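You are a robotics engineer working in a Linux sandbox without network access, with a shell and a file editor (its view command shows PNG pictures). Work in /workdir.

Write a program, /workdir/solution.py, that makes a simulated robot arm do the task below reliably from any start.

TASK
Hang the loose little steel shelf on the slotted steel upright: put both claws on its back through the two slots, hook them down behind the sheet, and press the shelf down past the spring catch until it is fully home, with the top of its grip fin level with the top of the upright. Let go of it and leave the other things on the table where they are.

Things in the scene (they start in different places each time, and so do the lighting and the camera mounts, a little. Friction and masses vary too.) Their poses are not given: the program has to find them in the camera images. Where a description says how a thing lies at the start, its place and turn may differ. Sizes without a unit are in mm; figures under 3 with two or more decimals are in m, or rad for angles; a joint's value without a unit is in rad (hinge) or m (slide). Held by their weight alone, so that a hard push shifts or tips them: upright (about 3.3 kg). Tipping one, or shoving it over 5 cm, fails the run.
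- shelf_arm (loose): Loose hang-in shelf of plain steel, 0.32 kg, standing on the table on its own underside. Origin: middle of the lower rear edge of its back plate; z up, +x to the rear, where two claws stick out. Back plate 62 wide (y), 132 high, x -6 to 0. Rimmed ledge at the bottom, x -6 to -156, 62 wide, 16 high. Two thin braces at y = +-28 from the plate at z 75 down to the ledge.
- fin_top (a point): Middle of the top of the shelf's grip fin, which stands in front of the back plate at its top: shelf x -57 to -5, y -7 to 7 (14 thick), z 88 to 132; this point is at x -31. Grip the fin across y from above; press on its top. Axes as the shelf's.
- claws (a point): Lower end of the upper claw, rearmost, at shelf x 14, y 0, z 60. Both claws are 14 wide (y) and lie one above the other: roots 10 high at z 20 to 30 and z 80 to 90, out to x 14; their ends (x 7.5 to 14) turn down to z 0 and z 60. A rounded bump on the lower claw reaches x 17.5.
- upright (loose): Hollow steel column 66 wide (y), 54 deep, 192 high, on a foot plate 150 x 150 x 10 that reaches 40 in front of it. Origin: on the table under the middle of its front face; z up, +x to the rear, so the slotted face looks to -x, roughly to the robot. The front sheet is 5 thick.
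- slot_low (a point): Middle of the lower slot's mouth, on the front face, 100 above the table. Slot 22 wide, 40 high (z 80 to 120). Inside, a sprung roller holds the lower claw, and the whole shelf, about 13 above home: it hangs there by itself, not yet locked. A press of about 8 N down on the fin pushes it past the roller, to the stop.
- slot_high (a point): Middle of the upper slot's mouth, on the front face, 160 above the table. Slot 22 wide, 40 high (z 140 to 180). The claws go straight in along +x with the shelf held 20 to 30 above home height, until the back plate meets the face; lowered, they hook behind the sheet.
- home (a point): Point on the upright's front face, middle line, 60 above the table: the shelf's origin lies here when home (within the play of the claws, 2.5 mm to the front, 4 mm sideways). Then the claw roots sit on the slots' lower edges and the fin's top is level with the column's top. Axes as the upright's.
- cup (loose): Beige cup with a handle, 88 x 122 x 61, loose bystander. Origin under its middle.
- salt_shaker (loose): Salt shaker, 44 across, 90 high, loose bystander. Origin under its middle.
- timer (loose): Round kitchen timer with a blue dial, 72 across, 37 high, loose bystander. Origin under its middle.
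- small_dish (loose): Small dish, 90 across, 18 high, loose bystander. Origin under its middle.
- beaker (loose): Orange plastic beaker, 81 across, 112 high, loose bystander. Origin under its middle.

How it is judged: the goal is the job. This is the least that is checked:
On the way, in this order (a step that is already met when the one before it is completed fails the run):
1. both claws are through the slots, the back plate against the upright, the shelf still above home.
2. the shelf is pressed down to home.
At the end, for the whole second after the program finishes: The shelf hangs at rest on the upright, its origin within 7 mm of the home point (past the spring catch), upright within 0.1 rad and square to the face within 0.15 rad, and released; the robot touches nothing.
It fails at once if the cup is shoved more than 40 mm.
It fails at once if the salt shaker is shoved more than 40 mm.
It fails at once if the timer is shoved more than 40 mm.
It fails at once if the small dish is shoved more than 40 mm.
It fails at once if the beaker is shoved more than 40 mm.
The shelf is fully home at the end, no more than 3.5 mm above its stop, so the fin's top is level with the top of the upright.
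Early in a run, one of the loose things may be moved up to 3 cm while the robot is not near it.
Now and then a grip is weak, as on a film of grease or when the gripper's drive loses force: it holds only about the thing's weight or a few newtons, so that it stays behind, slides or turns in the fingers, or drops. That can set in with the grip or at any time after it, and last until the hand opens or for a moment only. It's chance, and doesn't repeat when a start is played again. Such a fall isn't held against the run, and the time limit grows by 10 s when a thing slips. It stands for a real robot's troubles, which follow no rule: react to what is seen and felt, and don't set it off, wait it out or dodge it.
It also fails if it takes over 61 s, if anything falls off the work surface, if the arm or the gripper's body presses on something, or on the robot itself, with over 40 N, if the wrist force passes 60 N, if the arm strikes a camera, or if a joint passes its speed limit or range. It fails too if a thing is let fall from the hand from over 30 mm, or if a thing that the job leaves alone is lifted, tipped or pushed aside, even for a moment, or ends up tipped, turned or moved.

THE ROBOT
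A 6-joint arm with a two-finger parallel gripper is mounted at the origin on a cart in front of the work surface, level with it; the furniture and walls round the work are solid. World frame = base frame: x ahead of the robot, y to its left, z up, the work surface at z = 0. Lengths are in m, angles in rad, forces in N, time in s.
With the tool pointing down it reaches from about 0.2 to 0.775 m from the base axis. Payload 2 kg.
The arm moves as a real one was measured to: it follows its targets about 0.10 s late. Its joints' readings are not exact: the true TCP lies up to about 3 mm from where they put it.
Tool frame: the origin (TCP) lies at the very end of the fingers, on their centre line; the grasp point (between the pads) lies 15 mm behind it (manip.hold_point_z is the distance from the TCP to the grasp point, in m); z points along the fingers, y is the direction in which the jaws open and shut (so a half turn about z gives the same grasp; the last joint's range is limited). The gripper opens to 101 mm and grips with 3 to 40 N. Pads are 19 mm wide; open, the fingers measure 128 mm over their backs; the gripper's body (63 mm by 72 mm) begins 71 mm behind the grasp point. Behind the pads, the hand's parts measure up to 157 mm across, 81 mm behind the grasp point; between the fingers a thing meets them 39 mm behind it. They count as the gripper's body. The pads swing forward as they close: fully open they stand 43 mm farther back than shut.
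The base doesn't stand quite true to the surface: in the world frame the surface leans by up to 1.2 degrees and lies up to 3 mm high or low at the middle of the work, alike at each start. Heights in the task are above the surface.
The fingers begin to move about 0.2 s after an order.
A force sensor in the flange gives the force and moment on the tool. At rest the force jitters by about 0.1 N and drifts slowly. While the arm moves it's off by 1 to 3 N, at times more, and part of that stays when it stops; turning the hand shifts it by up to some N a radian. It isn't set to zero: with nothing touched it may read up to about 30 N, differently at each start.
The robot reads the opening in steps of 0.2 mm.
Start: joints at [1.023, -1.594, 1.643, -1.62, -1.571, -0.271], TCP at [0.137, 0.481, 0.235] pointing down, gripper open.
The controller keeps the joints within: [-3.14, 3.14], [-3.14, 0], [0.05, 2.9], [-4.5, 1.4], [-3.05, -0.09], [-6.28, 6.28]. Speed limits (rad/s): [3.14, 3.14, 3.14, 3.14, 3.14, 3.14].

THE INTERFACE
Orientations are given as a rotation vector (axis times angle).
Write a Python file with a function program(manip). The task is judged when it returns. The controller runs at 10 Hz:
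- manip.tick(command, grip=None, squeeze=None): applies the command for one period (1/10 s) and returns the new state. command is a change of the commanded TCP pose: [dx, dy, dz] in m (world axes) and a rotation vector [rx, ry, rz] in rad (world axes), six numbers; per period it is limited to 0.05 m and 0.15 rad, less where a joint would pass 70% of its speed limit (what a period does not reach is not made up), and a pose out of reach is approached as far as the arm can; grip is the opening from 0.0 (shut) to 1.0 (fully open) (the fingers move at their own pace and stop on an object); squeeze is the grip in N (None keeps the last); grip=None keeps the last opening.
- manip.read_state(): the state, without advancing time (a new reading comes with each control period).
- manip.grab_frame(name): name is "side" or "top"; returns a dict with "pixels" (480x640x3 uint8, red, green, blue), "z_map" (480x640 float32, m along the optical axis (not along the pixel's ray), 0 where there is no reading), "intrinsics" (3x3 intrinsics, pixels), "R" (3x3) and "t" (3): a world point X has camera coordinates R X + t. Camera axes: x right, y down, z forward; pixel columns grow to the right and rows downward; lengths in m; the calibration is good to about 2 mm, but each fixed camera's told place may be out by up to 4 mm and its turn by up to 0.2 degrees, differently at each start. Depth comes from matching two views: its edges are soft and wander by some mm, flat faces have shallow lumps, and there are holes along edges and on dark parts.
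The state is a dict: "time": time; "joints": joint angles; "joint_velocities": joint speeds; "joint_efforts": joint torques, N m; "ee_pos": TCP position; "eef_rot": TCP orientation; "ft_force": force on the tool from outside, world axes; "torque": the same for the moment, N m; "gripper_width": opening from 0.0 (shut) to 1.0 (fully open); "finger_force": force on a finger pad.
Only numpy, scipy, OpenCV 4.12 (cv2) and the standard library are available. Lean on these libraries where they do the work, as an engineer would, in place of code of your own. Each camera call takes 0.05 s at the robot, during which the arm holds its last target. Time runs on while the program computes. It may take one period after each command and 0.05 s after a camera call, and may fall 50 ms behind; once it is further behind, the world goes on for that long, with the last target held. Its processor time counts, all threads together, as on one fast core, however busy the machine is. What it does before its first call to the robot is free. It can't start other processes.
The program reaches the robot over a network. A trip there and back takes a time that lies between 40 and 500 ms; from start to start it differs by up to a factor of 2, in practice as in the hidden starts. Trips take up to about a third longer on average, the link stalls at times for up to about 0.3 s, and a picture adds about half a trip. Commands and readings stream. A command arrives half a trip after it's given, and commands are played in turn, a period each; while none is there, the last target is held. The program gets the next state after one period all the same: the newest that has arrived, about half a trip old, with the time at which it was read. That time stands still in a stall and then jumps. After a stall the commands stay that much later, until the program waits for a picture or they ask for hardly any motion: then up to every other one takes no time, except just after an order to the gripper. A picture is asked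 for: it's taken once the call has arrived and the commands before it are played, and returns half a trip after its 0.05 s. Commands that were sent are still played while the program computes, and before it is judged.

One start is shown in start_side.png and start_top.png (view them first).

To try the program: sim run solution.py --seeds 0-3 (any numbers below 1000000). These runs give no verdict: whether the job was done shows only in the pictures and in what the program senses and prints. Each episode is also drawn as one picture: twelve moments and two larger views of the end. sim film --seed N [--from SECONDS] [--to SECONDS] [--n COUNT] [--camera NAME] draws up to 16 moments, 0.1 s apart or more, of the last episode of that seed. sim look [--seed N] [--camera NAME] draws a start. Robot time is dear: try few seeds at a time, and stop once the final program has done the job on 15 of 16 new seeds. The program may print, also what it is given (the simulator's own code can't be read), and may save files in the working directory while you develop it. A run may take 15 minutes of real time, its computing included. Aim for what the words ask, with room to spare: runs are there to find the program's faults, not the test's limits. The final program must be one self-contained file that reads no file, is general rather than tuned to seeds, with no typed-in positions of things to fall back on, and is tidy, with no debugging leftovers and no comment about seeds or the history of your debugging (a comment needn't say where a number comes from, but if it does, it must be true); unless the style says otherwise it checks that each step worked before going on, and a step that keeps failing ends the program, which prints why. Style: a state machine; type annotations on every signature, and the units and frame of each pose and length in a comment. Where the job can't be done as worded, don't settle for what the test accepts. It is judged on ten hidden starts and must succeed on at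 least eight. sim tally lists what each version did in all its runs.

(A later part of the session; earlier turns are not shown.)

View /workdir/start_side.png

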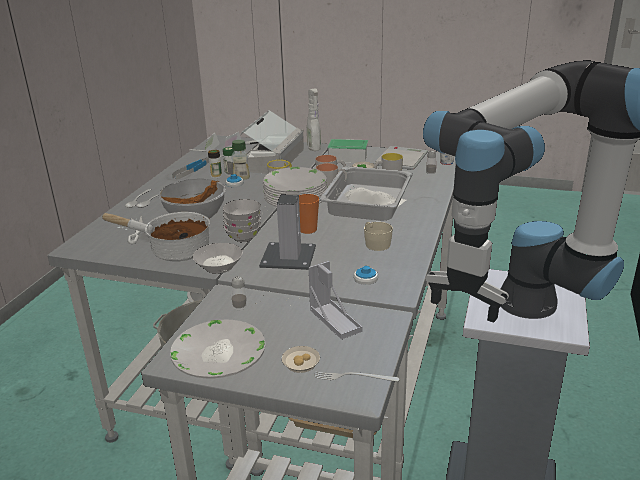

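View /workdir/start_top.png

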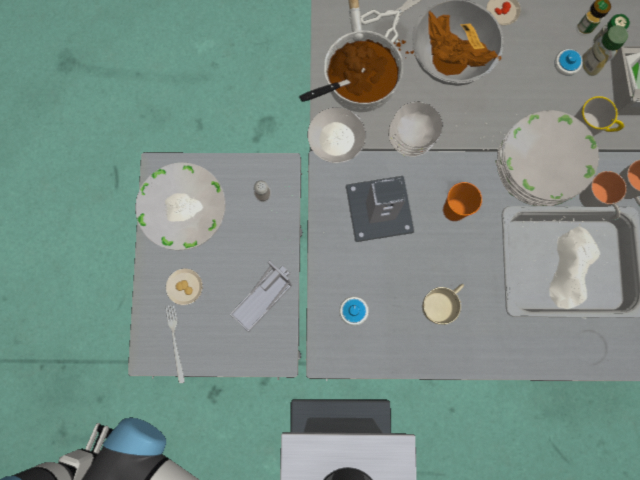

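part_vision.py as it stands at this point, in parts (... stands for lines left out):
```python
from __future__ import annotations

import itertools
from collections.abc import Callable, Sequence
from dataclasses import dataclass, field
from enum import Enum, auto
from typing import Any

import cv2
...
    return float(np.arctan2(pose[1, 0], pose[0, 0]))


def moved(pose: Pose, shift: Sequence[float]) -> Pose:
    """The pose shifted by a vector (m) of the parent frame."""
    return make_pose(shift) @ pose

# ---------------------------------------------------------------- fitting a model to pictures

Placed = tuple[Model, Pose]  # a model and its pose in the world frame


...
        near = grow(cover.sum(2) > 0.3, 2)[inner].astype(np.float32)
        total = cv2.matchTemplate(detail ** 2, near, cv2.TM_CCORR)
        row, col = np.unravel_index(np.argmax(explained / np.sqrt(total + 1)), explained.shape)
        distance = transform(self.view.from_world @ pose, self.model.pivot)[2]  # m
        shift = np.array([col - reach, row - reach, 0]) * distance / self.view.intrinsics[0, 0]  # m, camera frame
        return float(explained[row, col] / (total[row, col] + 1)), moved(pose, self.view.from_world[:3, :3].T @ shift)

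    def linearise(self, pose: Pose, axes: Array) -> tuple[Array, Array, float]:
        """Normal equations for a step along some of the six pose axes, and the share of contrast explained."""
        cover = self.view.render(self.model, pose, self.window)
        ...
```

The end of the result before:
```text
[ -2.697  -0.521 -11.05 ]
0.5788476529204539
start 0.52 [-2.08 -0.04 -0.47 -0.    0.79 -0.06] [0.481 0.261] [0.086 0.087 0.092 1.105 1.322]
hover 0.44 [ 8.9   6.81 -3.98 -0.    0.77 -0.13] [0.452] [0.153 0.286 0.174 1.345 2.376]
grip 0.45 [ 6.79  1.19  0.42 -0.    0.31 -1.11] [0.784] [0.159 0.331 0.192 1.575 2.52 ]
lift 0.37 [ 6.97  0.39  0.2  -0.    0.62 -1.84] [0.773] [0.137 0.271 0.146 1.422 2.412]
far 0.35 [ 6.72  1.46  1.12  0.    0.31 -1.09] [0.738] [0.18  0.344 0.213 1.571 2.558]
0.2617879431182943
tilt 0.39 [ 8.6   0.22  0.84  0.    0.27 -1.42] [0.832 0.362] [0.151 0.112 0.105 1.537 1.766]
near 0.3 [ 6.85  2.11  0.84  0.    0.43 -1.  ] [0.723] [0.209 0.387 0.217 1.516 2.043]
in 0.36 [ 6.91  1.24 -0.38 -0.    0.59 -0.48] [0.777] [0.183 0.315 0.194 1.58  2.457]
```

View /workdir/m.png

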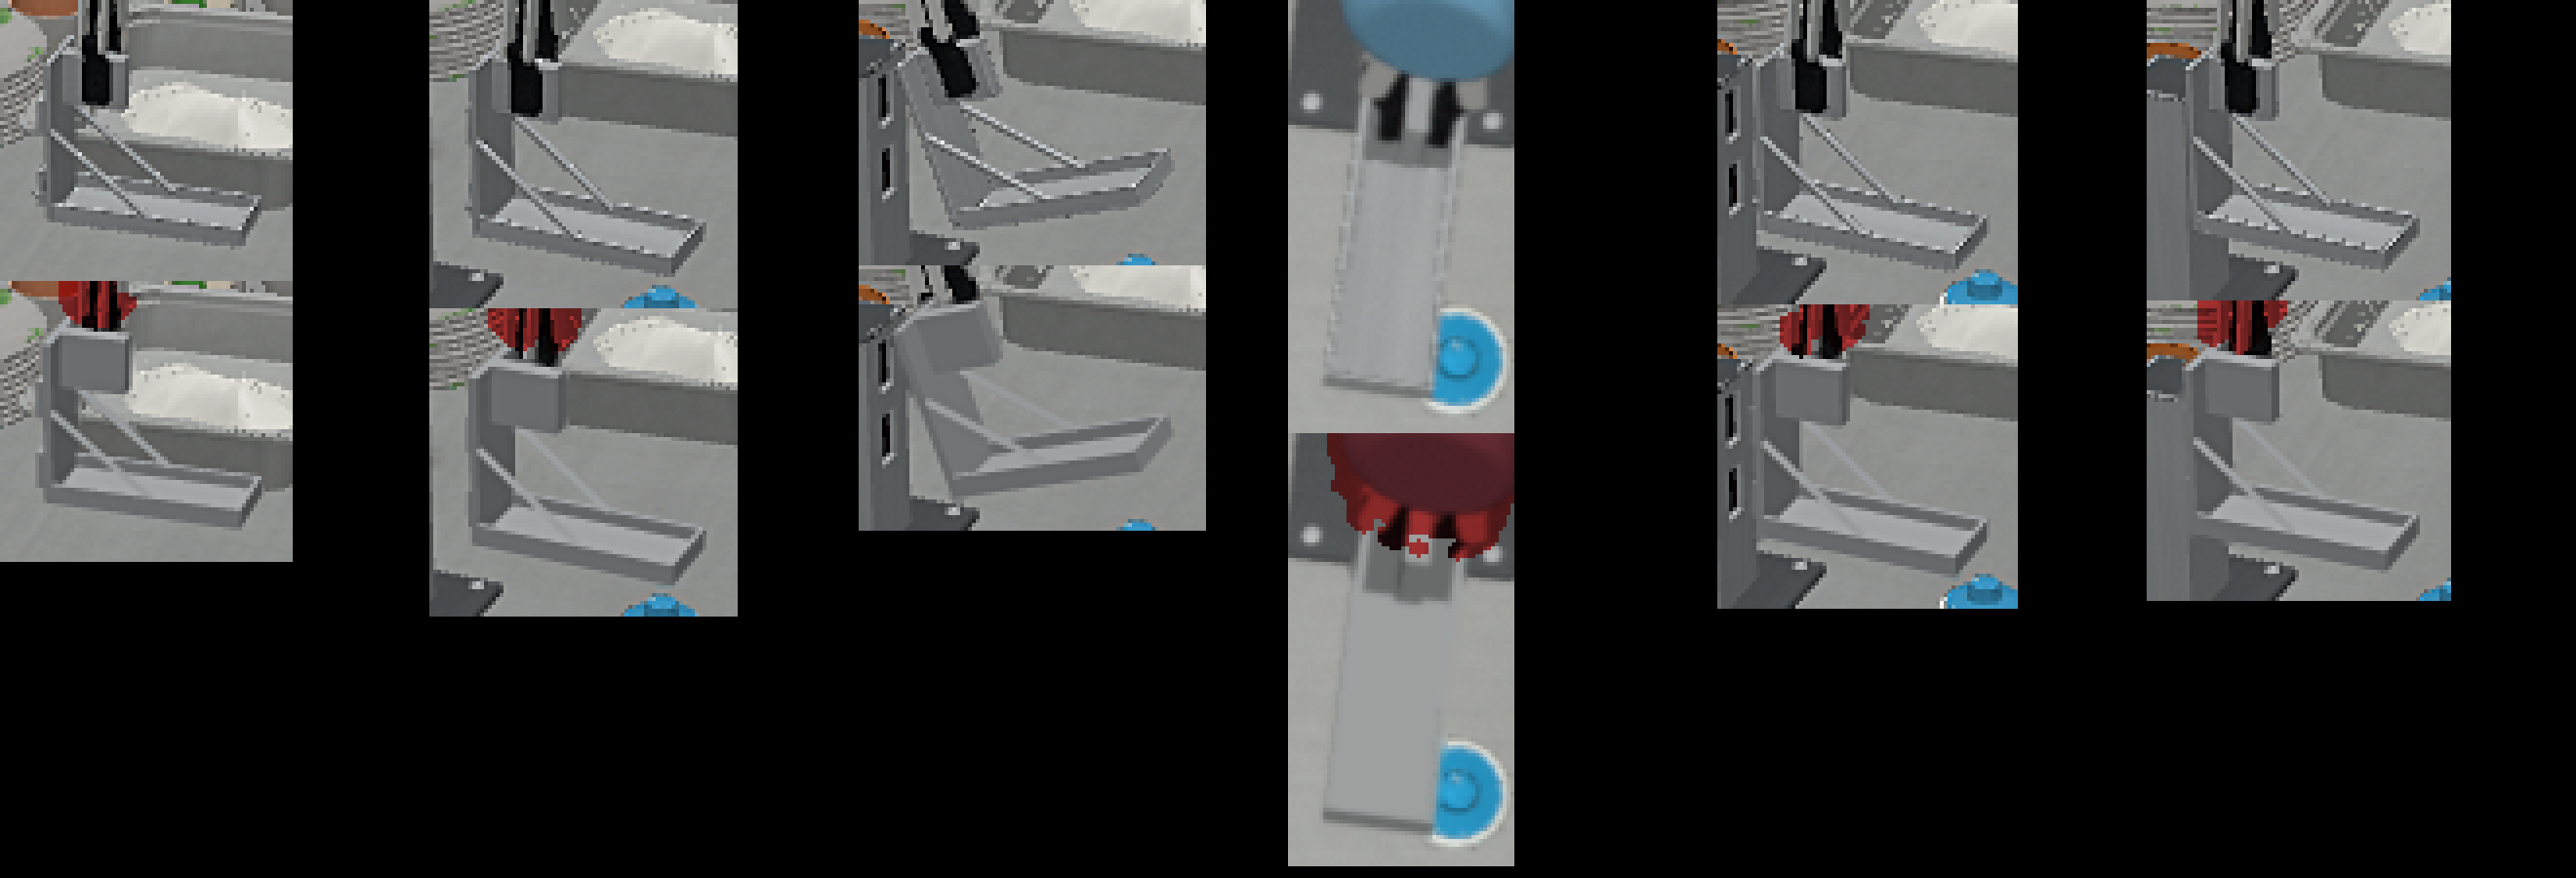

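```bash
cd /workdir; python3 - <<'E'
s=open('part_vision.py').read()
s=s[:s.index('    def linearise')]
s+='''    def linearise(self, pose: Pose, axes: Array) -> tuple[Array, Array]:
        """Normal equations for a step (m, rad) along some of the own axes of a pose (world frame)."""
        cover = self.view.render(self.model, pose, self.window)
        body = cover.sum(2)
        near = grow(body > 0.25, 1)
        used = near & (self.clear > 0)
        if used.sum() < 150:
            return np.zeros((len(axes), len(axes))), np.zeros(len(axes))
        outside = ~near * self.clear
        backdrop = (blur(self.image * outside[..., None], 1.5) / (blur(outside, 1.5)[..., None] + 1e-6))[used]
        shapes = cover[used]
        wanted = self.image[used] - (1 - body[used, None]) * backdrop
        weight = np.ones((len(shapes), 1), np.float32)
        for _ in range(3):
            colours = np.linalg.solve((shapes * weight).T @ shapes + 1e-3 * np.eye(shapes.shape[1]),
                                      (shapes * weight).T @ wanted)
            error = wanted - shapes @ colours
            weight = 1 / (1 + (error ** 2).mean(1, keepdims=True) / OUTLIER_LEVEL ** 2)
        self.dbg=(used,error,weight)
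        scale = np.sqrt(weight) / PIXEL_NOISE
        slopes = []
        for axis in axes:
            step = np.eye(6)[axis] * (0.0008 if axis < 3 else 0.008)  # m or rad
            ahead, back = (self.view.render(self.model, nudged(pose, sign * step, self.model.pivot), self.window)[used]
                           for sign in (1, -1))
            change = (ahead - back) / (2 * step[axis])
            slopes.append(((change @ colours - change.sum(1, keepdims=True) * backdrop) * scale).ravel())
        jacobian = np.array(slopes)
        return jacobian @ jacobian.T, jacobian @ (error * scale).ravel()


def refine(patches: Sequence[Patch], pose: Pose, spread: Sequence[float], rounds: int = 7) -> Pose:
    """Gauss-Newton fit of a pose (world frame) to patches of one model.

    spread is how far the pose may be out along each of its own axes (3 in m, 3 in rad); 0 locks an axis.
    """
    pivot = patches[0].model.pivot
    axes = np.flatnonzero(spread)
    prior = np.diag(np.array(spread)[axes] ** -2.0)
    total = np.zeros(6)
    for _ in range(rounds):
        normals, pulls = zip(*(patch.linearise(nudged(pose, total, pivot), axes) for patch in patches))
        step = np.linalg.solve(prior + sum(normals), sum(pulls) - prior @ total[axes])
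        total[axes] += 1.4 * step  # reweighted steps fall short
        if np.all(np.abs(step) < np.where(axes < 3, 0.0001, 0.001)):
            break
    return nudged(pose, total, pivot)


def along_sight(view: View, model: Model, pose: Pose, normal: Array, point: Array) -> Pose:
    """The pose slid along the line of sight until its origin lies in a plane (normal and point; m, world frame)."""
    ray = transform(pose, model.pivot) - view.eye
    return moved(pose, ray * ((point - pose[:3, 3]) @ normal) / (ray @ normal))


def onto_table(view: View, table: Pose, model: Model, pose: Pose) -> Pose:
    """The pose (world frame) slid along the line of sight until it stands on the table."""
    return along_sight(view, model, pose, table[:3, 2], table[:3, 3])


# ---------------------------------------------------------------- finding things on the table

WORK_MIDDLE = np.array([0.5, 0.0, 0.0])  # m, world frame: middle of the arm's reach
ON_TABLE = (0.01, 0.01, 0, 0, 0, 0.1)    # spread (m, rad; own axes) of a thing that stands on the table
SHIFTED = (0.003, 0.003, 0.003, 0, 0, 0)  # spread (m, rad; own axes) of a thing whose turn is known


def fit_table(top: View) -> tuple[Pose, float]:
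    """The table frame (z = 0 on the surface) in the world frame, and the factor that corrects the depth."""
    points = top.cloud()[::3, ::3].reshape(-1, 3)  # m, world frame
    points = points[(np.abs(points[:, 2]) < 0.03) & (points[:, 0] > 0.2) & (np.hypot(*points[:, :2].T) < 0.85)]
    design = np.c_[points[:, :2] - WORK_MIDDLE[:2], np.ones(len(points))]
    on_table = np.ones(len(points), bool)
    for tolerance in (0.02, 0.012, 0.008, 0.008):  # m
        plane = np.linalg.lstsq(design[on_table], points[on_table, 2], rcond=None)[0]
        on_table = np.abs(design @ plane - points[:, 2]) < tolerance
    # The surface lies within 3 mm of z = 0, so most of a measured offset is the depth's own error.
    height = float(np.clip(0.2 * plane[2], -0.003, 0.003))  # m, world z
    table = make_pose(WORK_MIDDLE + (0, 0, height), (plane[1], -plane[0], 0)) @ make_pose(-WORK_MIDDLE)
    return table, float((top.eye[2] - height) / (top.eye[2] - plane[2]))


def blobs(points: Array, low: float, high: float) -> list[Array]:
    """The groups in reach, in an image of points (m, table frame), whose tops lie between two heights (m)."""
    raised = points[..., 2] > low
    _, labels, stats, _ = cv2.connectedComponentsWithStats(grow(raised, 1).astype(np.uint8))
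    areas = stats[:, cv2.CC_STAT_AREA]  # px
    groups = [points[(labels == label) & raised] for label in np.flatnonzero((areas > 40) & (areas < 3000))]
    return [group for group in groups
            if len(group) > 20 and np.percentile(group[:, 2], 90) < high and np.hypot(*group[:, :2].mean(0)) < 0.85]


def grid(x: Sequence[float], y: Sequence[float], pitch: float = 4) -> Array:
    """Points (m) that cover a rectangle; its ranges and their pitch are in mm, all in one frame."""
    spans = [np.linspace(low, high, int((high - low) / pitch) + 2) for low, high in (x, y)]
    return np.array(list(itertools.product(*spans))) * MM


def find_standing(top: View, table: Pose, model: Model, crown: Array, groups: list[Array], yaws: Array) -> Pose | None:
    """Pose (world frame) of a model that stands on the table, at one of the groups of points (m, table frame).

    crown holds points of its top face (m, model x and y); yaws are the headings to try (rad, table frame).
    """
    guesses = []
    for group in groups:
        outline = group[::max(1, len(group) // 150), :2]
        tree = cKDTree(outline)
        for yaw in yaws:
            guess = make_pose((*outline.mean(0), 0), (0, 0, yaw)) @ make_pose((*-crown.mean(0), 0))
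            placed = crown @ guess[:2, :2].T + guess[:2, 3]
            misfit = tree.query(placed)[0].mean() + cKDTree(placed).query(outline)[0].mean()  # m
            guesses.append((misfit, table @ guess))
    guesses.sort(key=itemgetter(0))
    matches = [Patch(top, model, guess, 12).best_shift(guess, 7) for _, guess in guesses[:16]]
    if not matches:
        return None
    pose = onto_table(top, table, model, max(matches, key=itemgetter(0))[1])
    patch = Patch(top, model, pose, 8)
    pose = refine([patch], pose, ON_TABLE)
    return pose if patch.best_shift(pose, 1)[0] > GOOD_MATCH else None


def find_shelf(top: View, table: Pose, points: Array) -> Pose | None:
    """Pose (world frame) of the standing shelf; points is the top view's cloud (m, table frame)."""
    crown = np.vstack([grid((-6, 0), (-31, 31)), grid((-57, -8), (-7, 7))])
    return find_standing(top, table, SHELF, crown, blobs(points, 0.095, 0.155), np.radians(np.arange(0, 360, 4)))


def find_upright(top: View, table: Pose, points: Array) -> Pose | None:
    """Pose (world frame) of the upright; points is the top view's cloud (m, table frame)."""
    return find_standing(top, table, UPRIGHT, grid((0, 54), (-33, 33)), blobs(points, 0.165, 0.215),
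                         np.radians(np.arange(-44, 45, 6)))


@dataclass
class Thing:
    """A thing on the table. The top camera sets its pose; the side camera is brought to agree at the thing."""
    model: Model
    pose: Pose         # world frame
    side_shift: Array  # m, world frame: where the side camera sees it, less where the top camera does

    @classmethod
    def sighted(cls, model: Model, pose: Pose, side: View, shift: Array, reach: int,
                hidden_by: Sequence[Placed] = ()) -> Thing:
        """Look for the thing in the side view, within reach px of its pose moved by shift (m, world frame)."""
        seen = moved(pose, shift)
        seen = Patch(side, model, seen, reach + 5, hidden_by).best_shift(seen, reach)[1]
        seen = refine([Patch(side, model, seen, 8, hidden_by)], seen, SHIFTED)
        return cls(model, pose, seen[:3, 3] - pose[:3, 3])

    @property
    def placed(self) -> Placed:
        return self.model, self.pose

    def agreeing(self, side: View) -> View:
        """The side view, corrected to agree with the top camera near this thing."""
        return replace(side, from_world=side.from_world @ make_pose(self.side_shift))

    def follow(self, top: View, side: View, table: Pose, hidden_by: Sequence[Placed] = ()) -> bool:
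        """Update the pose if the thing has been moved a few cm. False if it is not seen."""
        side = self.agreeing(side)
        match, pose = Patch(side, self.model, self.pose, 21, hidden_by).best_shift(self.pose, 16)
        if match < FAIR_MATCH:
            return False
        if distance(pose, self.pose) < 0.001:
            return True
        pose = onto_table(side, table, self.model, pose)
        pose = refine([Patch(side, self.model, pose, 8, hidden_by)], pose, (0.01, 0.01, 0, 0, 0, 0.005))
        self.pose = refine([Patch(view, self.model, pose, 8, hidden_by) for view in (top, side)], pose, ON_TABLE)
        return True


def shelf_from_side(side: View, expected: Pose, pitches: Sequence[float]) -> Pose | None:
    """Pose of a shelf that may have slid or turned in its own x-z plane from an expected pose (both world frame).

    pitches are the turns about its y axis to try, in rad.
    """
    patch = Patch(side, SHELF, expected, 22 + int(60 * max(pitches)))
    match, pose = max((patch.best_shift(nudged(expected, np.eye(6)[4] * pitch, SHELF.pivot), 15) for pitch in pitches),
                      key=itemgetter(0))
    if match < FAIR_MATCH:
        return None
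    pose = along_sight(side, SHELF, pose, expected[:3, 1], expected[:3, 3])
    return refine([Patch(side, SHELF, pose, 8)], pose, (0.005, 0, 0.005, 0, 0.05, 0))


def shelf_from_both(top: View, side: View, pose: Pose) -> Pose:
    """A shelf pose (world frame) that fits the side view, with its sideways place settled by the top view."""
    seen = Patch(top, SHELF, pose, 11).best_shift(pose, 6)[1]
    start = along_sight(side, SHELF, pose, pose[:3, 1], seen[:3, 3])
    return refine([Patch(view, SHELF, start, 8) for view in (top, side)], start, (0.005, 0.005, 0.005, 0, 0.03, 0.002))
'''
s=s.replace("from dataclasses import dataclass, field\n","from dataclasses import dataclass, field, replace\n").replace("from typing","from operator import itemgetter\nfrom typing")
s=s.replace('''Placed = tuple''','''OUTLIER_LEVEL = 12.0  # grey levels at which a pixel counts half
PIXEL_NOISE = 25.0    # grey levels; generous, as the errors of neighbouring pixels are alike
GOOD_MATCH = 0.33     # share of the contrast explained for a thing in plain view
FAIR_MATCH = 0.18     # the same for a thing that is partly hidden or stands against clutter
Placed = tuple''')
s=s.replace('''def moved(''','''def distance(first: Pose, second: Pose) -> float:
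    """Distance (m) between the origins of two poses of one frame."""
    return float(np.linalg.norm(first[:3, 3] - second[:3, 3]))


def wrapped(angle: float) -> float:
    """The angle (rad) brought into -pi to pi."""
    return (angle + np.pi) % (2 * np.pi) - np.pi


def moved(''')
s=s.replace("distance = transform(self.view","depth = transform(self.view").replace("* distance / self","* depth / self")
s='''"""Hang the shelf on the slotted upright and press it home.

Depth finds the things; their poses come from fitting drawn models to the colour pictures. The shelf is
measured again in the hand, next to the upright, so that the errors of cameras and arm cancel. The moves
into contact stop on force.

Frames: world (the robot's base), table (z = 0 on the surface), tool (at the TCP), camera, and the shelf's
and the upright's own frames as the task gives them. Lengths are in m, angles in rad and forces in N,
unless a comment says mm or px.
"""
'''+s
open('part_vision.py','w').write(s)
E
cat > part_robot.py <<'E'


# ---------------------------------------------------------------- the way across the table

CARRY_CLEARANCE = 0.045  # m, table z: from the highest thing under the shelf to its underside
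SHELF_FOOTPRINT = grid((-156, 17), (-31, 31), 22)  # m, shelf x and y
Path = Callable[[float], Pose]  # TCP pose (world frame) for a progress from 0 to 1


class HeightMap:
    """Heights (m, table z) of all that stands on the table but the shelf, widened by a safety margin."""
    CELL = 0.01                   # m
    CORNER = np.array([0, -0.9])  # m, table x and y of the first cell
    SHAPE = (110, 180)            # cells

    def __init__(self, points: Array, shelf: Pose, upright: Pose) -> None:
        """points: the top view's cloud (m); shelf and upright: their poses in that view. All in the table frame."""
        points = points[points[..., 2] > -0.03]
        self.surface = np.zeros(self.SHAPE, np.uint8)
        self.surface[self.cells(points[:, :2])] = 1
        self.surface = cv2.erode(cv2.dilate(self.surface, np.ones((5, 5))), np.ones((9, 9)))
        others = (points[:, 2] > 0.016) & (points[:, 2] < 0.22)
        for model, pose in ((SHELF, shelf), (UPRIGHT, upright)):
            local = transform(inverse(pose), points)
            others &= ~np.all((local > model.corners.min(0) - 0.015) & (local < model.corners.max(0) + 0.04 * np.array([0.4, 0.4, 1])), axis=1)
        self.bystanders = self.widened(points[others], 4)  # they may be moved by 3 cm

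    def cells(self, places: Array) -> tuple[Array, Array]:
        """Cell indices of places (m, table x and y)."""
        index = np.clip(((places - self.CORNER) / self.CELL).astype(int), 0, np.array(self.SHAPE) - 1)
        return index[..., 0], index[..., 1]

    def widened(self, points: Array, margin: int) -> Array:
        """Height per cell of points (m, table frame), widened by a margin in cells."""
        heights = np.zeros(self.SHAPE, np.float32)
        np.maximum.at(heights, self.cells(points[:, :2]), points[:, 2])
        return cv2.dilate(heights, cv2.getStructuringElement(cv2.MORPH_ELLIPSE, (2 * margin + 1,) * 2))

    def under(self, stations: Array, upright: Pose) -> Array:
        """Greatest height (m) under the shelf at each station.

        A station is x and y of the fin (m) and the shelf's heading (rad); they and the upright's pose are in
        the table frame.
        """
        solid = [np.c_[face, np.full(len(face), height)]
                 for face, height in ((grid((0, 54), (-33, 33)), 0.192), (grid((-40, 110), (-75, 75)), 0.01))]
        heights = np.maximum(self.bystanders, self.widened(transform(upright, np.vstack(solid)), 2))
        outline = (SHELF_FOOTPRINT - SHELF.pivot[:2]) @ (1, 1j)
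        places = (stations[..., :2] @ (1, 1j))[..., None] + np.exp(1j * stations[..., 2:]) * outline
        return heights[self.cells(np.stack([places.real, places.imag], -1))].max(-1)

    def off_limits(self, stations: Array) -> Array:
        """Whether each station (table frame) is beyond the surface's edge or awkward to reach."""
        radius = np.hypot(stations[..., 0], stations[..., 1])  # m
        return (self.surface[self.cells(stations[..., :2])] == 0) | (radius < 0.27) | (radius > 0.72)


def station_of(shelf: Pose) -> Array:
    """x and y of the fin (m) and the heading (rad) of a shelf pose, all in the table frame."""
    return np.array([*transform(shelf, SHELF.pivot)[:2], yaw_of(shelf)])


def shelf_at(station: Array, height: float) -> Pose:
    """Pose of the level shelf at a station with its underside at a height (m), all in the table frame."""
    return make_pose((*station[:2], height), (0, 0, station[2])) @ make_pose((*-SHELF.pivot[:2], 0))


def bezier(knots: Array, progress: float | Array) -> Array:
    """Point on the quadratic curve through knots[0] and knots[2] that is drawn towards knots[1]."""
    return (1 - progress) ** 2 * knots[0] + 2 * progress * (1 - progress) * knots[1] + progress ** 2 * knots[2]


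def plan_carry(heights: HeightMap, upright: Pose, start: Array, goal: Array, turns: Sequence[float]) -> tuple[Array, float]:
    """A short curve of stations (table frame) that passes over as little as it can.

    turns are the allowed changes of heading (rad). Returns the curve's knots and the greatest height (m) under it.
    """
    curves = []
    for turn, share, detour in itertools.product(turns, (0, 0.5, 1), grid((-240, 240), (-240, 240), 90)):
        middle = [*((start[:2] + goal[:2]) / 2 + detour), start[2] + share * turn]
        curves.append([start, middle, [*goal[:2], start[2] + turn]])
    knots = np.array(curves)
    stations = bezier(knots.transpose(1, 0, 2)[:, :, None], np.linspace(0, 1, 24)[:, None])
    under = heights.under(stations, upright)
    length = np.linalg.norm(np.diff(stations, axis=1) * (1, 1, 0.1), axis=2).sum(1)  # m, a rad counting as 0.1 m
    cost = (length + 10 * np.maximum(under.max(1), 0.05) + 0.8 * (under > 0.015).mean(1)
            + 5 * heights.off_limits(stations).mean(1))
    best = int(np.argmin(cost))
    return knots[best], float(under[best].max())


def straight(start: Pose, goal: Pose) -> Path:
    """Straight path between two poses (world frame)."""
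    turn = rotvec_of(goal @ inverse(start))

    def path(progress: float) -> Pose:
        pose = make_pose(rotvec=turn * progress) @ start
        pose[:3, 3] = start[:3, 3] + (goal[:3, 3] - start[:3, 3]) * progress
        return pose
    return path


def round_base(start: Pose, goal: Pose, turn: float) -> Path:
    """Path between two downward poses (world frame) that keeps off the base and turns the hand by turn (rad)."""
    line = straight(start, make_pose(rotvec=(0, 0, -turn)) @ goal)

    def path(progress: float) -> Pose:
        pose = make_pose(rotvec=(0, 0, turn * progress)) @ line(progress)
        pose[:3, 3] = start[:3, 3] + (goal[:3, 3] - start[:3, 3]) * progress
        radii = np.hypot(*start[:2, 3]), np.hypot(*goal[:2, 3])  # m
        radius = np.hypot(*pose[:2, 3])
        pose[:2, 3] *= (radius + np.interp(progress, (0, 1), radii)) / (2 * radius)
        return pose
    return path


# ---------------------------------------------------------------- the robot

PERIOD = 0.1         # s
FULL_OPENING = 0.101  # m
SQUEEZE = 40.0       # N
STIFFNESS = 7000.0   # N/m, about, of the arm at the TCP


class Dropped(Exception):
    """The shelf has left the fingers."""


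class Robot:
    """Smooth and guarded moves. Poses are of the TCP, in the world frame."""

    def __init__(self, manip: Any) -> None:
        self.manip = manip
        self.state: dict[str, Any] = manip.read_state()
        self.target = self.tcp  # the commanded pose
        self.holding = False

    @property
    def tcp(self) -> Pose:
        return make_pose(self.state["ee_pos"], self.state["eef_rot"])

    @property
    def opening(self) -> float:
        """Gap between the pads, m."""
        return self.state["gripper_width"] * FULL_OPENING

    def step(self, pose: Pose, opening: float | None = None) -> None:
        """Command a pose, and an opening (m) if given, for one period."""
        change = np.r_[pose[:3, 3] - self.target[:3, 3], rotvec_of(pose @ inverse(self.target))]
        self.target = pose
        grip = None if opening is None else opening / FULL_OPENING
        self.state = self.manip.tick(change, grip=grip, squeeze=SQUEEZE)
        if self.holding and self.opening < 0.008:
            self.holding = False
            raise Dropped

    def settle(self) -> None:
        """Hold the target until fresh readings show the arm at rest."""
        calm = 0
        for _ in range(15):
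            before, time = self.tcp, self.state["time"]
            self.step(self.target)
            if self.state["time"] > time:
                still = distance(before, self.tcp) < 0.0004 and np.abs(self.state["joint_velocities"]).max() < 0.02
                calm = calm + 1 if still else 0
            if calm >= (1 if distance(self.tcp, self.target) < 0.001 else 5):
                return

    def run(self, path: Path, speed: float, turn_rate: float = 1.3) -> None:
        """Send a path with soft ends, at up to speed (m/s) and turn_rate (rad/s) of the hand and of the base."""
        marks = np.linspace(0, 1, 21)
        poses = [path(mark) for mark in marks]
        times = [0.0]  # s at full speed
        for before, after in itertools.pairwise(poses):
            turn = rotvec_of(after @ inverse(before))
            swing = np.arctan2(after[1, 3], after[0, 3]) - np.arctan2(before[1, 3], before[0, 3])
            rotation = max(np.linalg.norm(turn), abs(swing), abs(turn[2] - swing) / 1.4)
            times.append(times[-1] + max(distance(before, after) / speed, rotation / turn_rate, 1e-6))
        ramp = 4 if times[-1] > 0.3 else 2  # periods
        pace = np.convolve(np.ones(int(times[-1] / PERIOD) + 1), np.ones(ramp))
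        for share in np.cumsum(pace) / pace.sum():
            self.step(path(float(np.interp(share * times[-1], times, marks))))

    def arrive(self) -> None:
        """Come to rest in free space, and make up for any motion that the controller left out."""
        goal = self.target
        self.settle()
        if distance(self.tcp, goal) > 0.002 or np.linalg.norm(rotvec_of(goal @ inverse(self.tcp))) > 0.01:
            self.target = self.tcp
            self.run(straight(self.target, goal), 0.1, 0.6)
            self.settle()

    def move(self, goal: Pose, speed: float, turn_rate: float = 0.8) -> None:
        """Send a straight move at up to speed (m/s) and turn_rate (rad/s)."""
        self.run(straight(self.target, goal), speed, turn_rate)

    def shift(self, vector: Array, speed: float) -> None:
        """Send a straight move by a vector (m, world frame) at up to speed (m/s)."""
        self.move(moved(self.target, vector), speed)

    def set_opening(self, opening: float) -> None:
        """Order an opening (m) and wait until the fingers have stopped."""
        self.holding = False
        self.step(self.target, opening)
        start = self.state["time"]
        for _ in range(25):
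            before, time = self.opening, self.state["time"]
            self.step(self.target)
            if self.state["time"] > max(time, start + 0.55) and abs(self.opening - before) < 0.0003:
                return

    def force(self) -> Array:
        """Force on the tool (N, world axes, not zeroed), averaged over three periods at rest."""
        readings = []
        for _ in range(3):
            self.step(self.target)
            readings.append(self.state["ft_force"])
        return np.mean(readings, axis=0)

    def feel(self, direction: Array, travel: float, speed: float, limit: float, rest: Array) -> bool:
        """Go along a unit direction (world frame) at speed (m/s) until something resists with limit (N).

        rest is the force reading with nothing touched. False if travel (m) ran out first.
        """
        start = self.target[:3, 3]
        lead = 0.25 * speed + limit / STIFFNESS  # m that the target may be ahead, which bounds the force in a stall
        for _ in range(int(travel / speed / PERIOD) * 2 + 20):
            if (rest - self.state["ft_force"]) @ direction > limit:
                return True
            left = travel - (self.target[:3, 3] - start) @ direction
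            ahead = (self.target[:3, 3] - self.state["ee_pos"]) @ direction
            if left < 1e-6:
                break
            self.step(moved(self.target, direction * np.clip(lead - ahead, 0, min(left, speed * PERIOD))))
        self.settle()
        return bool((rest - self.state["ft_force"]) @ direction > limit)

    def look(self, name: str) -> View:
        frame = self.manip.grab_frame(name)
        self.state = self.manip.read_state()
        from_world = make_pose(frame["t"])
        from_world[:3, :3] = frame["R"]
        return View(name, frame["pixels"], frame["z_map"], frame["intrinsics"], from_world)


# ---------------------------------------------------------------- the job

TRAVEL_HEIGHT = 0.235   # m, table z of the TCP: clear of the upright
LOOKOUT = np.array([0.2, -0.22, 0.26])  # m, world frame: TCP place where the arm hides nothing from the cameras
GRIP_POINT = np.array([-0.033, 0, 0.096])  # m, shelf frame: the TCP when the pads lie fully on the fin
PRESS_POINT = np.array([-0.024, 0, 0.132])  # m, shelf frame: on the fin's top, near the plate
FINGERS_DOWN = (make_pose(rotvec=(np.pi, 0, 0)), make_pose(rotvec=(0, np.pi, 0)))  # tool in shelf axes, jaws across y
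APPROACH_OPENING = 0.07  # m
RELEASE_OPENING = 0.04   # m
HOME_HEIGHT = 0.06       # m, upright z of the shelf's origin at home
ENTRY_RISE = 0.025       # m above home at which the claws go in
SHOW_PLACE = np.array([-0.055, 0, 0.1])  # m, upright frame: the shelf's origin before it is tilted to be seen
SHOW_TILT = 0.35         # rad about the shelf's y, which takes the wrist out of the top camera's sight
STANDOFF = 0.03          # m, upright -x: from the face to the back plate while lining up
ENTRY_PITCH = -0.004     # rad about the upright's y: the plate meets the face at the claws' end first
ENTRY_OFFSETS = np.array([(0, 0), (3.5, 0), (-3.5, 0), (0, 3), (0, -3), (7, 0), (-7, 0)]) * MM  # m, upright y and z
TOUCH_FORCE = 3.5        # N, well under what shifts the upright
PRESS_FORCE = 18.0       # N, well over what the catch takes


class State(Enum):
    SURVEY = auto()
    HOVER = auto()
    GRIP = auto()
    CARRY = auto()
    MEASURE = auto()
    LINE_UP = auto()
    INSERT = auto()
    HOOK = auto()
    RELEASE = auto()
    PRESS = auto()
    VERIFY = auto()
    WITHDRAW = auto()
    SET_DOWN = auto()
    RETREAT = auto()
    DONE = auto()


class GiveUp(Exception):
    """A step keeps failing."""


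class Job:
    """The state machine. Each state checks its own work and returns the next state."""
    table: Pose        # world frame
    depth_scale: float
    heights: HeightMap
    upright: Thing
    shelf: Thing       # where it last stood on the table
    fingers: Pose      # the tool's turn in the shelf frame, one of FINGERS_DOWN
    planned: Pose      # the shelf in the tool frame, as gripped
    held: Pose         # the shelf in the tool frame, as last seen
    hung: Pose         # the shelf on the upright as last seen, world frame
    rest: Array        # N, world axes: force reading with the shelf held clear

    def __init__(self, manip: Any) -> None:
        self.robot = Robot(manip)
        self.failures: Counter[str] = Counter()
        self.missed_entries = 0
        self.steps: dict[State, Callable[[], State]] = {
            State.SURVEY: self.survey, State.HOVER: self.hover, State.GRIP: self.grip, State.CARRY: self.carry,
            State.MEASURE: self.measure, State.LINE_UP: self.line_up, State.INSERT: self.insert,
            State.HOOK: self.hook, State.RELEASE: self.release, State.PRESS: self.press, State.VERIFY: self.verify,
            State.WITHDRAW: self.withdraw, State.SET_DOWN: self.set_down, State.RETREAT: self.retreat}

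    def run(self) -> None:
        state = State.SURVEY
        while state is not State.DONE:
            try:
                state = self.steps[state]()
            except Dropped:
                self.failed("the shelf slipped out of the fingers", 4)
                state = State.RETREAT

    def failed(self, reason: str, allowed: int = 3) -> None:
        """Note a failure, and give up when it has come more often than allowed."""
        self.failures[reason] += 1
        if self.failures[reason] > allowed:
            raise GiveUp(reason)
        print(f"{self.robot.state['time']:.1f} s: {reason}")

    # -- helpers

    @property
    def up(self) -> Array:
        """The table's normal, world frame."""
        return self.table[:3, 2]

    def on_upright(self, shelf: Pose) -> tuple[Array, Array]:
        """A shelf pose (world frame) as offset from home (m) and rotation vector (rad), upright axes."""
        relative = inverse(self.upright.pose) @ shelf
        return relative[:3, 3] - (0, 0, HOME_HEIGHT), rotvec_of(relative)

    def held_shelf(self) -> Pose:
        """The held shelf's pose by the arm's readings, world frame."""
        return self.robot.tcp @ self.held

    def entry_pose(self, gap: float) -> Pose:
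        """TCP pose (world frame) with the claws in line with the slots and the plate gap (m) before the face."""
        sideways, rise = ENTRY_OFFSETS[self.missed_entries]
        shelf = make_pose((-gap, sideways, HOME_HEIGHT + ENTRY_RISE + rise), (0, ENTRY_PITCH, 0))
        return self.upright.pose @ shelf @ inverse(self.held)

    def see_held(self, pitches: Sequence[float] = (-0.06, 0, 0.06)) -> Pose | None:
        """The held shelf's pose (world frame) in a new side view, trying turns (rad) in the fingers."""
        side = self.upright.agreeing(self.robot.look("side"))
        return shelf_from_side(side, self.held_shelf(), pitches)

    def slip(self) -> tuple[float, float]:
        """How far the fin has slid out of the fingers (m, along the tool) and turned in them (rad)."""
        slide = transform(self.held, GRIP_POINT)[2] - transform(self.planned, GRIP_POINT)[2]
        return float(slide), float(abs(rotvec_of(inverse(self.planned) @ self.held)[1]))

    def rise_clear(self) -> None:
        """Send the TCP straight up to the travel height."""
        height = transform(inverse(self.table), self.robot.target[:3, 3])[2]  # m, table z
        if height < TRAVEL_HEIGHT - 0.005:
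            self.robot.shift(self.up * (TRAVEL_HEIGHT - height), 0.2)

    def wrist_after(self, goal: Pose, turn: float) -> float:
        """About where the last joint (rad) will be at a downward pose (world frame) reached by turning turn (rad)."""
        here = self.robot.tcp
        swing = np.arctan2(goal[1, 3], goal[0, 3]) - np.arctan2(here[1, 3], here[0, 3])
        return float(self.robot.state["joints"][5] + swing - turn)

    def travel(self, goal: Pose) -> None:
        """Take the empty hand to a downward pose (world frame) at the travel height or above."""
        self.rise_clear()
        turn = wrapped(yaw_of(goal) - yaw_of(self.robot.target))
        self.robot.run(round_base(self.robot.target, goal, turn), 0.45)
        self.robot.arrive()

    def go_to_lookout(self) -> None:
        goal = self.robot.target.copy()
        goal[:3, 3] = LOOKOUT
        self.travel(goal)

    # -- states

    def survey(self) -> State:
        """Find the table, the upright and the shelf while the arm is out of the way."""
        top, side = self.robot.look("top"), self.robot.look("side")
        if not hasattr(self, "table"):
            self.table, self.depth_scale = fit_table(top)
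        top.depth = top.depth * self.depth_scale
        points = transform(inverse(self.table), top.cloud())  # m, table frame
        upright, shelf = find_upright(top, self.table, points), find_shelf(top, self.table, points)
        if upright is None or shelf is None:
            self.failed("the upright is not found" if upright is None else "the shelf is not found standing")
            return State.SURVEY
        self.upright = Thing.sighted(UPRIGHT, upright, side, np.zeros(3), 9)
        self.shelf = Thing.sighted(SHELF, shelf, side, self.upright.side_shift, 3)
        self.heights = HeightMap(points, inverse(self.table) @ shelf, inverse(self.table) @ upright)
        return State.HOVER

    def hover(self) -> State:
        """Go above the fin and look again, since things may have been moved meanwhile."""
        def effort(fingers: Pose) -> float:
            goal = self.shelf.pose @ fingers
            turn = wrapped(yaw_of(goal) - yaw_of(self.robot.target))
            later = wrapped(yaw_of(self.upright.pose) - yaw_of(self.shelf.pose))
            wrist = max(abs(self.wrist_after(goal, turn)), abs(self.wrist_after(self.upright.pose, turn + later)))
            return abs(turn) + 10 * max(0.0, wrist - 4.5)

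        self.fingers = min(FINGERS_DOWN, key=effort)
        self.planned = self.held = inverse(moved(self.fingers, GRIP_POINT))
        self.robot.step(self.robot.target, APPROACH_OPENING)
        self.travel(moved(self.shelf.pose @ inverse(self.planned), self.up * (TRAVEL_HEIGHT - GRIP_POINT[2])))
        top, side = self.robot.look("top"), self.robot.look("side")
        if not (self.shelf.follow(top, side, self.table) and self.upright.follow(top, side, self.table)):
            self.failed("the shelf or the upright is no longer where it was")
            return State.RETREAT
        return State.GRIP

    def grip(self) -> State:
        """Come down round the fin and close on it."""
        goal = self.shelf.pose @ inverse(self.planned)
        above = moved(goal, self.up * (TRAVEL_HEIGHT - GRIP_POINT[2]))
        if distance(above, self.robot.target) > 0.002:
            self.robot.move(above, 0.2)
        self.robot.move(goal, 0.2)
        self.robot.settle()
        self.robot.set_opening(0.0)
        if not 0.011 < self.robot.opening < 0.017:
            self.failed("the fingers did not close on the fin")
            return State.RETREAT
        self.robot.holding = True
        self.missed_entries = 0
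        return State.CARRY

    def carry(self) -> State:
        """Lift the shelf and take it in front of the upright, round the other things where there is room."""
        upright = inverse(self.table) @ self.upright.pose
        start = station_of(inverse(self.table) @ self.shelf.pose)
        goal = station_of(upright @ make_pose(SHOW_PLACE))
        short = wrapped(goal[2] - start[2])
        turns = [short] + [turn for turn in (short - np.copysign(2 * np.pi, short),)
                           if abs(turn) < 4.2 and abs(self.wrist_after(self.upright.pose, turn)) < 5.5]
        knots, highest = plan_carry(self.heights, upright, start, goal, turns)
        height = max(HOME_HEIGHT + ENTRY_RISE, highest + CARRY_CLEARANCE)  # m, table z

        def path(progress: float) -> Pose:
            return self.table @ shelf_at(bezier(knots, progress), height) @ inverse(self.held)

        self.robot.move(path(0), 0.15)
        self.robot.run(path, 0.22, 1.2)
        return State.MEASURE

    def measure(self) -> State:
        """Tilt the shelf into sight of both cameras and find how it lies in the hand."""
        shown = nudged(self.upright.pose @ make_pose(SHOW_PLACE), np.eye(6)[4] * SHOW_TILT, GRIP_POINT)
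        self.robot.move(shown @ inverse(self.held), 0.15, 0.6)
        self.robot.arrive()
        top, side = self.robot.look("top"), self.robot.look("side")
        agreeing = self.upright.agreeing(side)
        shelf = shelf_from_side(agreeing, self.held_shelf(), np.arange(-0.48, 0.5, 0.06))
        if shelf is None:
            self.failed("the shelf is not seen in the hand")
            return State.SET_DOWN
        shelf = shelf_from_both(top, agreeing, shelf)
        self.held = inverse(self.robot.tcp) @ shelf
        if not self.upright.follow(top, side, self.table, [(SHELF, shelf)]):
            self.failed("the upright is no longer seen")
            return State.SET_DOWN
        return State.LINE_UP

    def line_up(self) -> State:
        """Hold the shelf before the slots until the side camera shows it in line and firm in the hand."""
        slide, turn = self.slip()
        if slide > 0.018 or turn > 0.25:
            self.failed("the shelf has slid too far in the fingers")
            return State.SET_DOWN
        self.robot.move(self.entry_pose(STANDOFF), 0.1, 0.6)
        self.robot.arrive()
        shelf = self.see_held(np.arange(-0.24, 0.25, 0.06))
        if shelf is None:
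            self.failed("the shelf is not seen in the hand")
            return State.SET_DOWN
        error = inverse(self.held_shelf()) @ shelf
        self.held = inverse(self.robot.tcp) @ shelf
        if distance(error, np.eye(4)) > 0.006 or abs(rotvec_of(error)[1]) > 0.03:
            self.failed("the shelf has moved in the fingers", 6)
            return State.LINE_UP
        return State.INSERT

    def insert(self) -> State:
        """Slide the claws through the slots until the back plate touches the face."""
        inward = self.upright.pose[:3, 0]
        self.robot.move(self.entry_pose(0.022), 0.05)
        self.robot.settle()
        self.rest = self.robot.force()
        if not self.robot.feel(inward, 0.018, 0.012, TOUCH_FORCE, self.rest):
            self.robot.feel(inward, 0.009, 0.005, TOUCH_FORCE, self.rest)
        self.robot.settle()
        push = (self.rest - self.robot.state["ft_force"]) @ inward  # N
        self.robot.shift(-inward * max(0.0, push - 1.5) / STIFFNESS, 0.01)
        shelf = self.see_held()
        if shelf is not None:
            offset, turn = self.on_upright(shelf)
            if offset[0] > -0.004 and abs(turn[1]) < 0.04 and offset[2] > 0.008:
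                self.held = inverse(self.robot.tcp) @ shelf
                return State.HOOK
        self.failed("the claws did not go into the slots", len(ENTRY_OFFSETS) - 1)
        self.missed_entries += 1
        return State.WITHDRAW

    def hook(self) -> State:
        """Lower the claws behind the sheet until the catch carries the shelf."""
        rise = self.on_upright(self.held_shelf())[0][2]  # m above home
        self.robot.feel(-self.up, rise - 0.009, 0.008, 6.0, self.rest)
        self.robot.settle()
        shelf = self.see_held()
        if shelf is not None:
            offset, turn = self.on_upright(shelf)
            if offset[0] > -0.005 and abs(turn[1]) < 0.06 and offset[2] < 0.017:
                self.hung = shelf
                return State.RELEASE
        self.failed("the claws did not hook behind the sheet")
        return State.WITHDRAW

    def withdraw(self) -> State:
        """Lift the claws back to the entry height and draw them out."""
        rise = (self.entry_pose(0)[:3, 3] - self.robot.target[:3, 3]) @ self.up  # m
        if rise > 0.004:
            self.robot.feel(self.up, rise, 0.012, 12.0, self.rest)
        gap = -self.on_upright(self.held_shelf())[0][0]  # m, plate to face
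        if self.robot.feel(-self.upright.pose[:3, 0], max(0.024 - gap, 0.002), 0.015, 6.0, self.rest):
            self.failed("the claws are caught in the slots")
            return State.INSERT
        return State.LINE_UP

    def release(self) -> State:
        """Let go of the shelf, which hangs on the catch, and clear the fin."""
        self.robot.set_opening(RELEASE_OPENING)
        if self.robot.opening < RELEASE_OPENING - 0.01:
            self.failed("the fingers did not open")
            return State.RELEASE
        self.robot.move(self.press_pose(0.018), 0.12)
        return State.PRESS

    def press_pose(self, gap: float) -> Pose:
        """TCP pose (world frame) a gap (m) above the hung shelf's fin."""
        offset = self.on_upright(self.hung)[0]
        tool = self.upright.pose @ moved(self.fingers, PRESS_POINT + (0, offset[1], HOME_HEIGHT + offset[2] + gap))
        return moved(tool, self.seen_to_arm)

    def press(self) -> State:
        """Press on the fin with the shut fingers until the shelf meets its stop."""
        self.robot.set_opening(0.0)
        self.robot.move(self.press_pose(0.009), 0.1)
        self.robot.settle()
        rest = self.robot.force()
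        rise = self.on_upright(self.hung)[0][2]  # m above home
        if not self.robot.feel(-self.up, 0.009 + rise + 0.012, 0.008, PRESS_FORCE + 5 * self.failures["the shelf is not fully home"], rest):
            self.failed("the press met no stop")
        self.robot.settle()
        self.robot.move(self.press_pose(0.05), 0.12)
        return State.VERIFY

    def verify(self) -> State:
        """Stand back and check with both cameras that the shelf is home."""
        self.go_to_lookout()
        top, side = self.robot.look("top"), self.robot.look("side")
        self.upright.follow(top, side, self.table, [(SHELF, self.hung)])
        side = self.upright.agreeing(side)
        shelf = shelf_from_side(side, self.upright.pose @ make_pose((0, 0, HOME_HEIGHT)), (-0.04, 0, 0.04))
        if shelf is not None:
            self.hung = shelf_from_both(top, side, shelf)
            offset = self.on_upright(self.hung)[0]
            if abs(offset[0]) < 0.006 and abs(offset[2]) < 0.003:
                print(f"The shelf is home: seen {offset[2] / MM:+.1f} mm from its stop.")
                return State.DONE
            if abs(offset[0]) < 0.008 and 0 < offset[2] < 0.022:
                self.failed("the shelf is not fully home", 2)
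                self.travel(self.press_pose(0.05))
                return State.PRESS
        self.failed("the shelf is not on the upright")
        return State.SURVEY

    def set_down(self) -> State:
        """Stand the shelf on the nearest free place, to grip it afresh."""
        shelf = inverse(self.table) @ self.held_shelf()
        upright = inverse(self.table) @ self.upright.pose
        here = station_of(shelf)
        detours = grid((-200, 0), (-200, 200), 20) @ upright[:2, :2].T  # m, table x and y
        stations = here + np.c_[detours, np.zeros(len(detours))]
        cost = (np.linalg.norm(detours, axis=1) + (self.heights.under(stations, upright) > 0)
                + self.heights.off_limits(stations))
        station = stations[np.argmin(cost)]
        way = np.linspace(here, station, 12)
        height = max(shelf[2, 3], self.heights.under(way, upright)[3:].max() + CARRY_CLEARANCE)  # m, table z
        for place, level in ((here, height), (station, height), (station, 0.012)):
            self.robot.move(self.table @ shelf_at(place, level) @ inverse(self.held), 0.15)
        self.robot.settle()
        if not self.robot.feel(-self.up, 0.02, 0.012, 3.0, self.robot.force()):
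            self.failed("the table was not felt under the shelf")
        return State.RETREAT

    def retreat(self) -> State:
        """Open the hand and take the arm out of the cameras' way."""
        self.robot.set_opening(RELEASE_OPENING)
        self.go_to_lookout()
        return State.SURVEY


def program(manip: Any) -> None:
    try:
        Job(manip).run()
    except GiveUp as reason:
        print(f"Giving up: {reason}.")
E
python3 - <<'E'
s=open('/workdir/part_robot.py').read()
a=s.index('    def press_pose');b=s.index('    def press(self)')
s=s[:a]+s[b:]
s=s.replace('''    def see_held(''','''    def press_pose(self, gap: float) -> Pose:
        """TCP pose (world frame) a gap (m) above the fin of the hung shelf."""
        offset = self.on_upright(self.hung)[0]
        place = PRESS_POINT + (0, offset[1], HOME_HEIGHT + offset[2] + gap)  # m, upright frame
        return moved(self.upright.pose @ moved(self.fingers, place), self.arm_shift)

    def see_held(''')
s=s.replace('''    rest: Array  ''','''    arm_shift: Array   # m, world frame: a place by the arm's readings, less the same place by the cameras
    rest: Array  ''')
s=s.replace('''                self.hung = shelf
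                return''','''                self.hung = shelf
                across = shelf[:3, 1]
                self.arm_shift = across * ((self.robot.tcp[:3, 3] - shelf[:3, 3]) @ across)
                return''')
open('/workdir/part_robot.py','w').write(s)
s=open('/workdir/part_vision.py').read()
s=s.replace("from collections.abc","from collections import Counter\nfrom collections.abc")
open('/workdir/part_vision.py','w').write(s)
E
cat > dev_tail.py <<'E'

import pickle,time as _t
np.set_printoptions(suppress=True,linewidth=200,precision=1)
def f6(T): return np.r_[T[:3,3]*1000,np.degrees(rotvec_of(T))].round(1)
class Spy:
    def __init__(s,m): s.m=m;s.log=[];s.fr=[];s.tag='';s.job=None
    def read_state(s): return s.m.read_state()
    def tick(s,c,**k):
        st=s.m.tick(c,**k);s.log.append((s.tag,s.job.robot.target,st));return st
    def grab_frame(s,n):
        d=s.m.grab_frame(n);j=s.job
        s.fr.append((s.tag,n,d,s.m.read_state(),{k:__import__('copy').deepcopy(getattr(j,k)) for k in('table','depth_scale','held','planned','hung') if hasattr(j,k)}|{k:(getattr(j,k).pose,getattr(j,k).side_shift) for k in('upright','shelf') if hasattr(j,k)}));return d
def program(manip):
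    spy=Spy(manip);job=Job(spy);spy.job=job;name=[None]
    def save():
        pickle.dump((spy.log,spy.fr),open(f'/workdir/data/run_{name[0]}.pkl','wb'))
    def wrap(st,f):
        def g():
            spy.tag=st.name;r=f();x=''
            if st is State.SURVEY and r is State.HOVER:
                name[0]=name[0] or int(_t.time()*1000)%10**7;x=f'id {name[0]}'
            if st in(State.SURVEY,State.HOVER) and hasattr(job,'shelf'):x+=f' S{f6(job.shelf.pose)[[0,1,2,5]]} U{f6(job.upright.pose)[[0,1,5]]}'
            if st in(State.MEASURE,State.LINE_UP,State.INSERT):x=f'inhand {f6(inverse(job.planned)@job.held)}'
            if st is State.MEASURE:x+=f' U{f6(job.upright.pose)[[0,1,5]]}'
            if st is State.INSERT:x+=f' at {job.on_upright(job.held_shelf())[0]*1000}'
            if st in(State.HOOK,State.VERIFY) and hasattr(job,'hung'):x=f'hung {f6(inverse(job.upright.pose@make_pose((0,0,.06)))@job.hung)}'
            if x or st in (State.SET_DOWN,State.WITHDRAW):print(f"{job.robot.state['time']:.1f} {st.name}>{r.name} {x}")
            return r
        return g
    job.steps={k:wrap(k,f) for k,f in job.steps.items()}
    HOOKS(job)
    try: job.run()
    except GiveUp as e: print('GIVEUP',e)
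    finally: save()
def HOOKS(job): pass
E
cat > mk.sh <<'E'
cd /workdir; cat part_vision.py part_robot.py | grep -v 'self.dbg' > solution.py; cat solution.py dev_tail.py $1 > dev.py
E
sh mk.sh; sim run dev.py --seeds 0-1
```

```text
seed 0: ran (38.94 s, 1.31 s of it while the program computed)
  peaks (forces smoothed over 0.04 s; joint_speed as a share of its limit): {'wrist_N': 32.65, 'joint_speed': 0.41}
  printed:
    0.2 SURVEY>HOVER id 7821466 S[ 581.7 -161.1   -4.5    0.3] U[637.7 -14.7  -5.9]
    3.7 HOVER>GRIP  S[ 581.7 -161.1   -4.5    0.3] U[637.7 -14.7  -5.9]
    6.5 s: the shelf slipped out of the fingers
    9.7 SURVEY>HOVER id 7821466 S[ 590.9 -161.    -4.5   -0. ] U[637.7 -14.7  -5.9]
    11.9 HOVER>GRIP  S[ 590.9 -161.    -4.5   -0. ] U[637.7 -14.7  -5.9]
    18.5 MEASURE>LINE_UP inhand [ 0.1  0.8  0.7 -0.   0.3 -0.2] U[637.7 -14.7  -5.9]
    20.1 LINE_UP>INSERT inhand [-1.   0.8 -0.3 -0.   0.4 -0.2]
    25.4 INSERT>HOOK inhand [-1.8  0.8 -1.   0.   1.  -0.2] at [ 0.7  0.1 23.6]
    28.1 HOOK>RELEASE hung [-2.2  0.1  8.7  0.   1.4 -0. ]
    The shelf is home: seen -1.5 mm from its stop.
    37.5 VERIFY>DONE hung [-0.7 -0.4 -1.5  0.  -0.4 -0. ]
seed 1: ran (30.72 s, 0.83 s of it while the program computed)
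  peaks (forces smoothed over 0.04 s; joint_speed as a share of its limit): {'wrist_N': 27.88, 'joint_speed': 0.47}
  printed:
    0.2 SURVEY>HOVER id 7821460 S[ 321.7 -292.8   -6.   179.3] U[655.9 -38.5   3.2]
    3.8 HOVER>GRIP  S[ 321.7 -292.8   -6.   179.3] U[655.9 -38.5   3.2]
    11.7 MEASURE>LINE_UP inhand [ 6.2  4.6 -2.1  0.  -0.3 -0.5] U[655.9 -38.5   3.2]
    13.3 LINE_UP>INSERT inhand [ 4.9  4.6 -1.8  0.  -0.1 -0.5]
    17.9 INSERT>HOOK inhand [ 4.5  4.6 -2.1  0.   0.1 -0.5] at [ 1.1  0.1 24.2]
    20.1 HOOK>RELEASE hung [-1.1 -0.1  9.9 -0.   0.9 -0. ]
    The shelf is home: seen -2.4 mm from its stop.
    29.3 VERIFY>DONE hung [-0.2 -0.  -2.4  0.  -0.6 -0.2]
seed 0 drawn, picture: /workdir/pics/film_8_0.png
seed 1 drawn, picture: /workdir/pics/film_8_1.png
2 run
```

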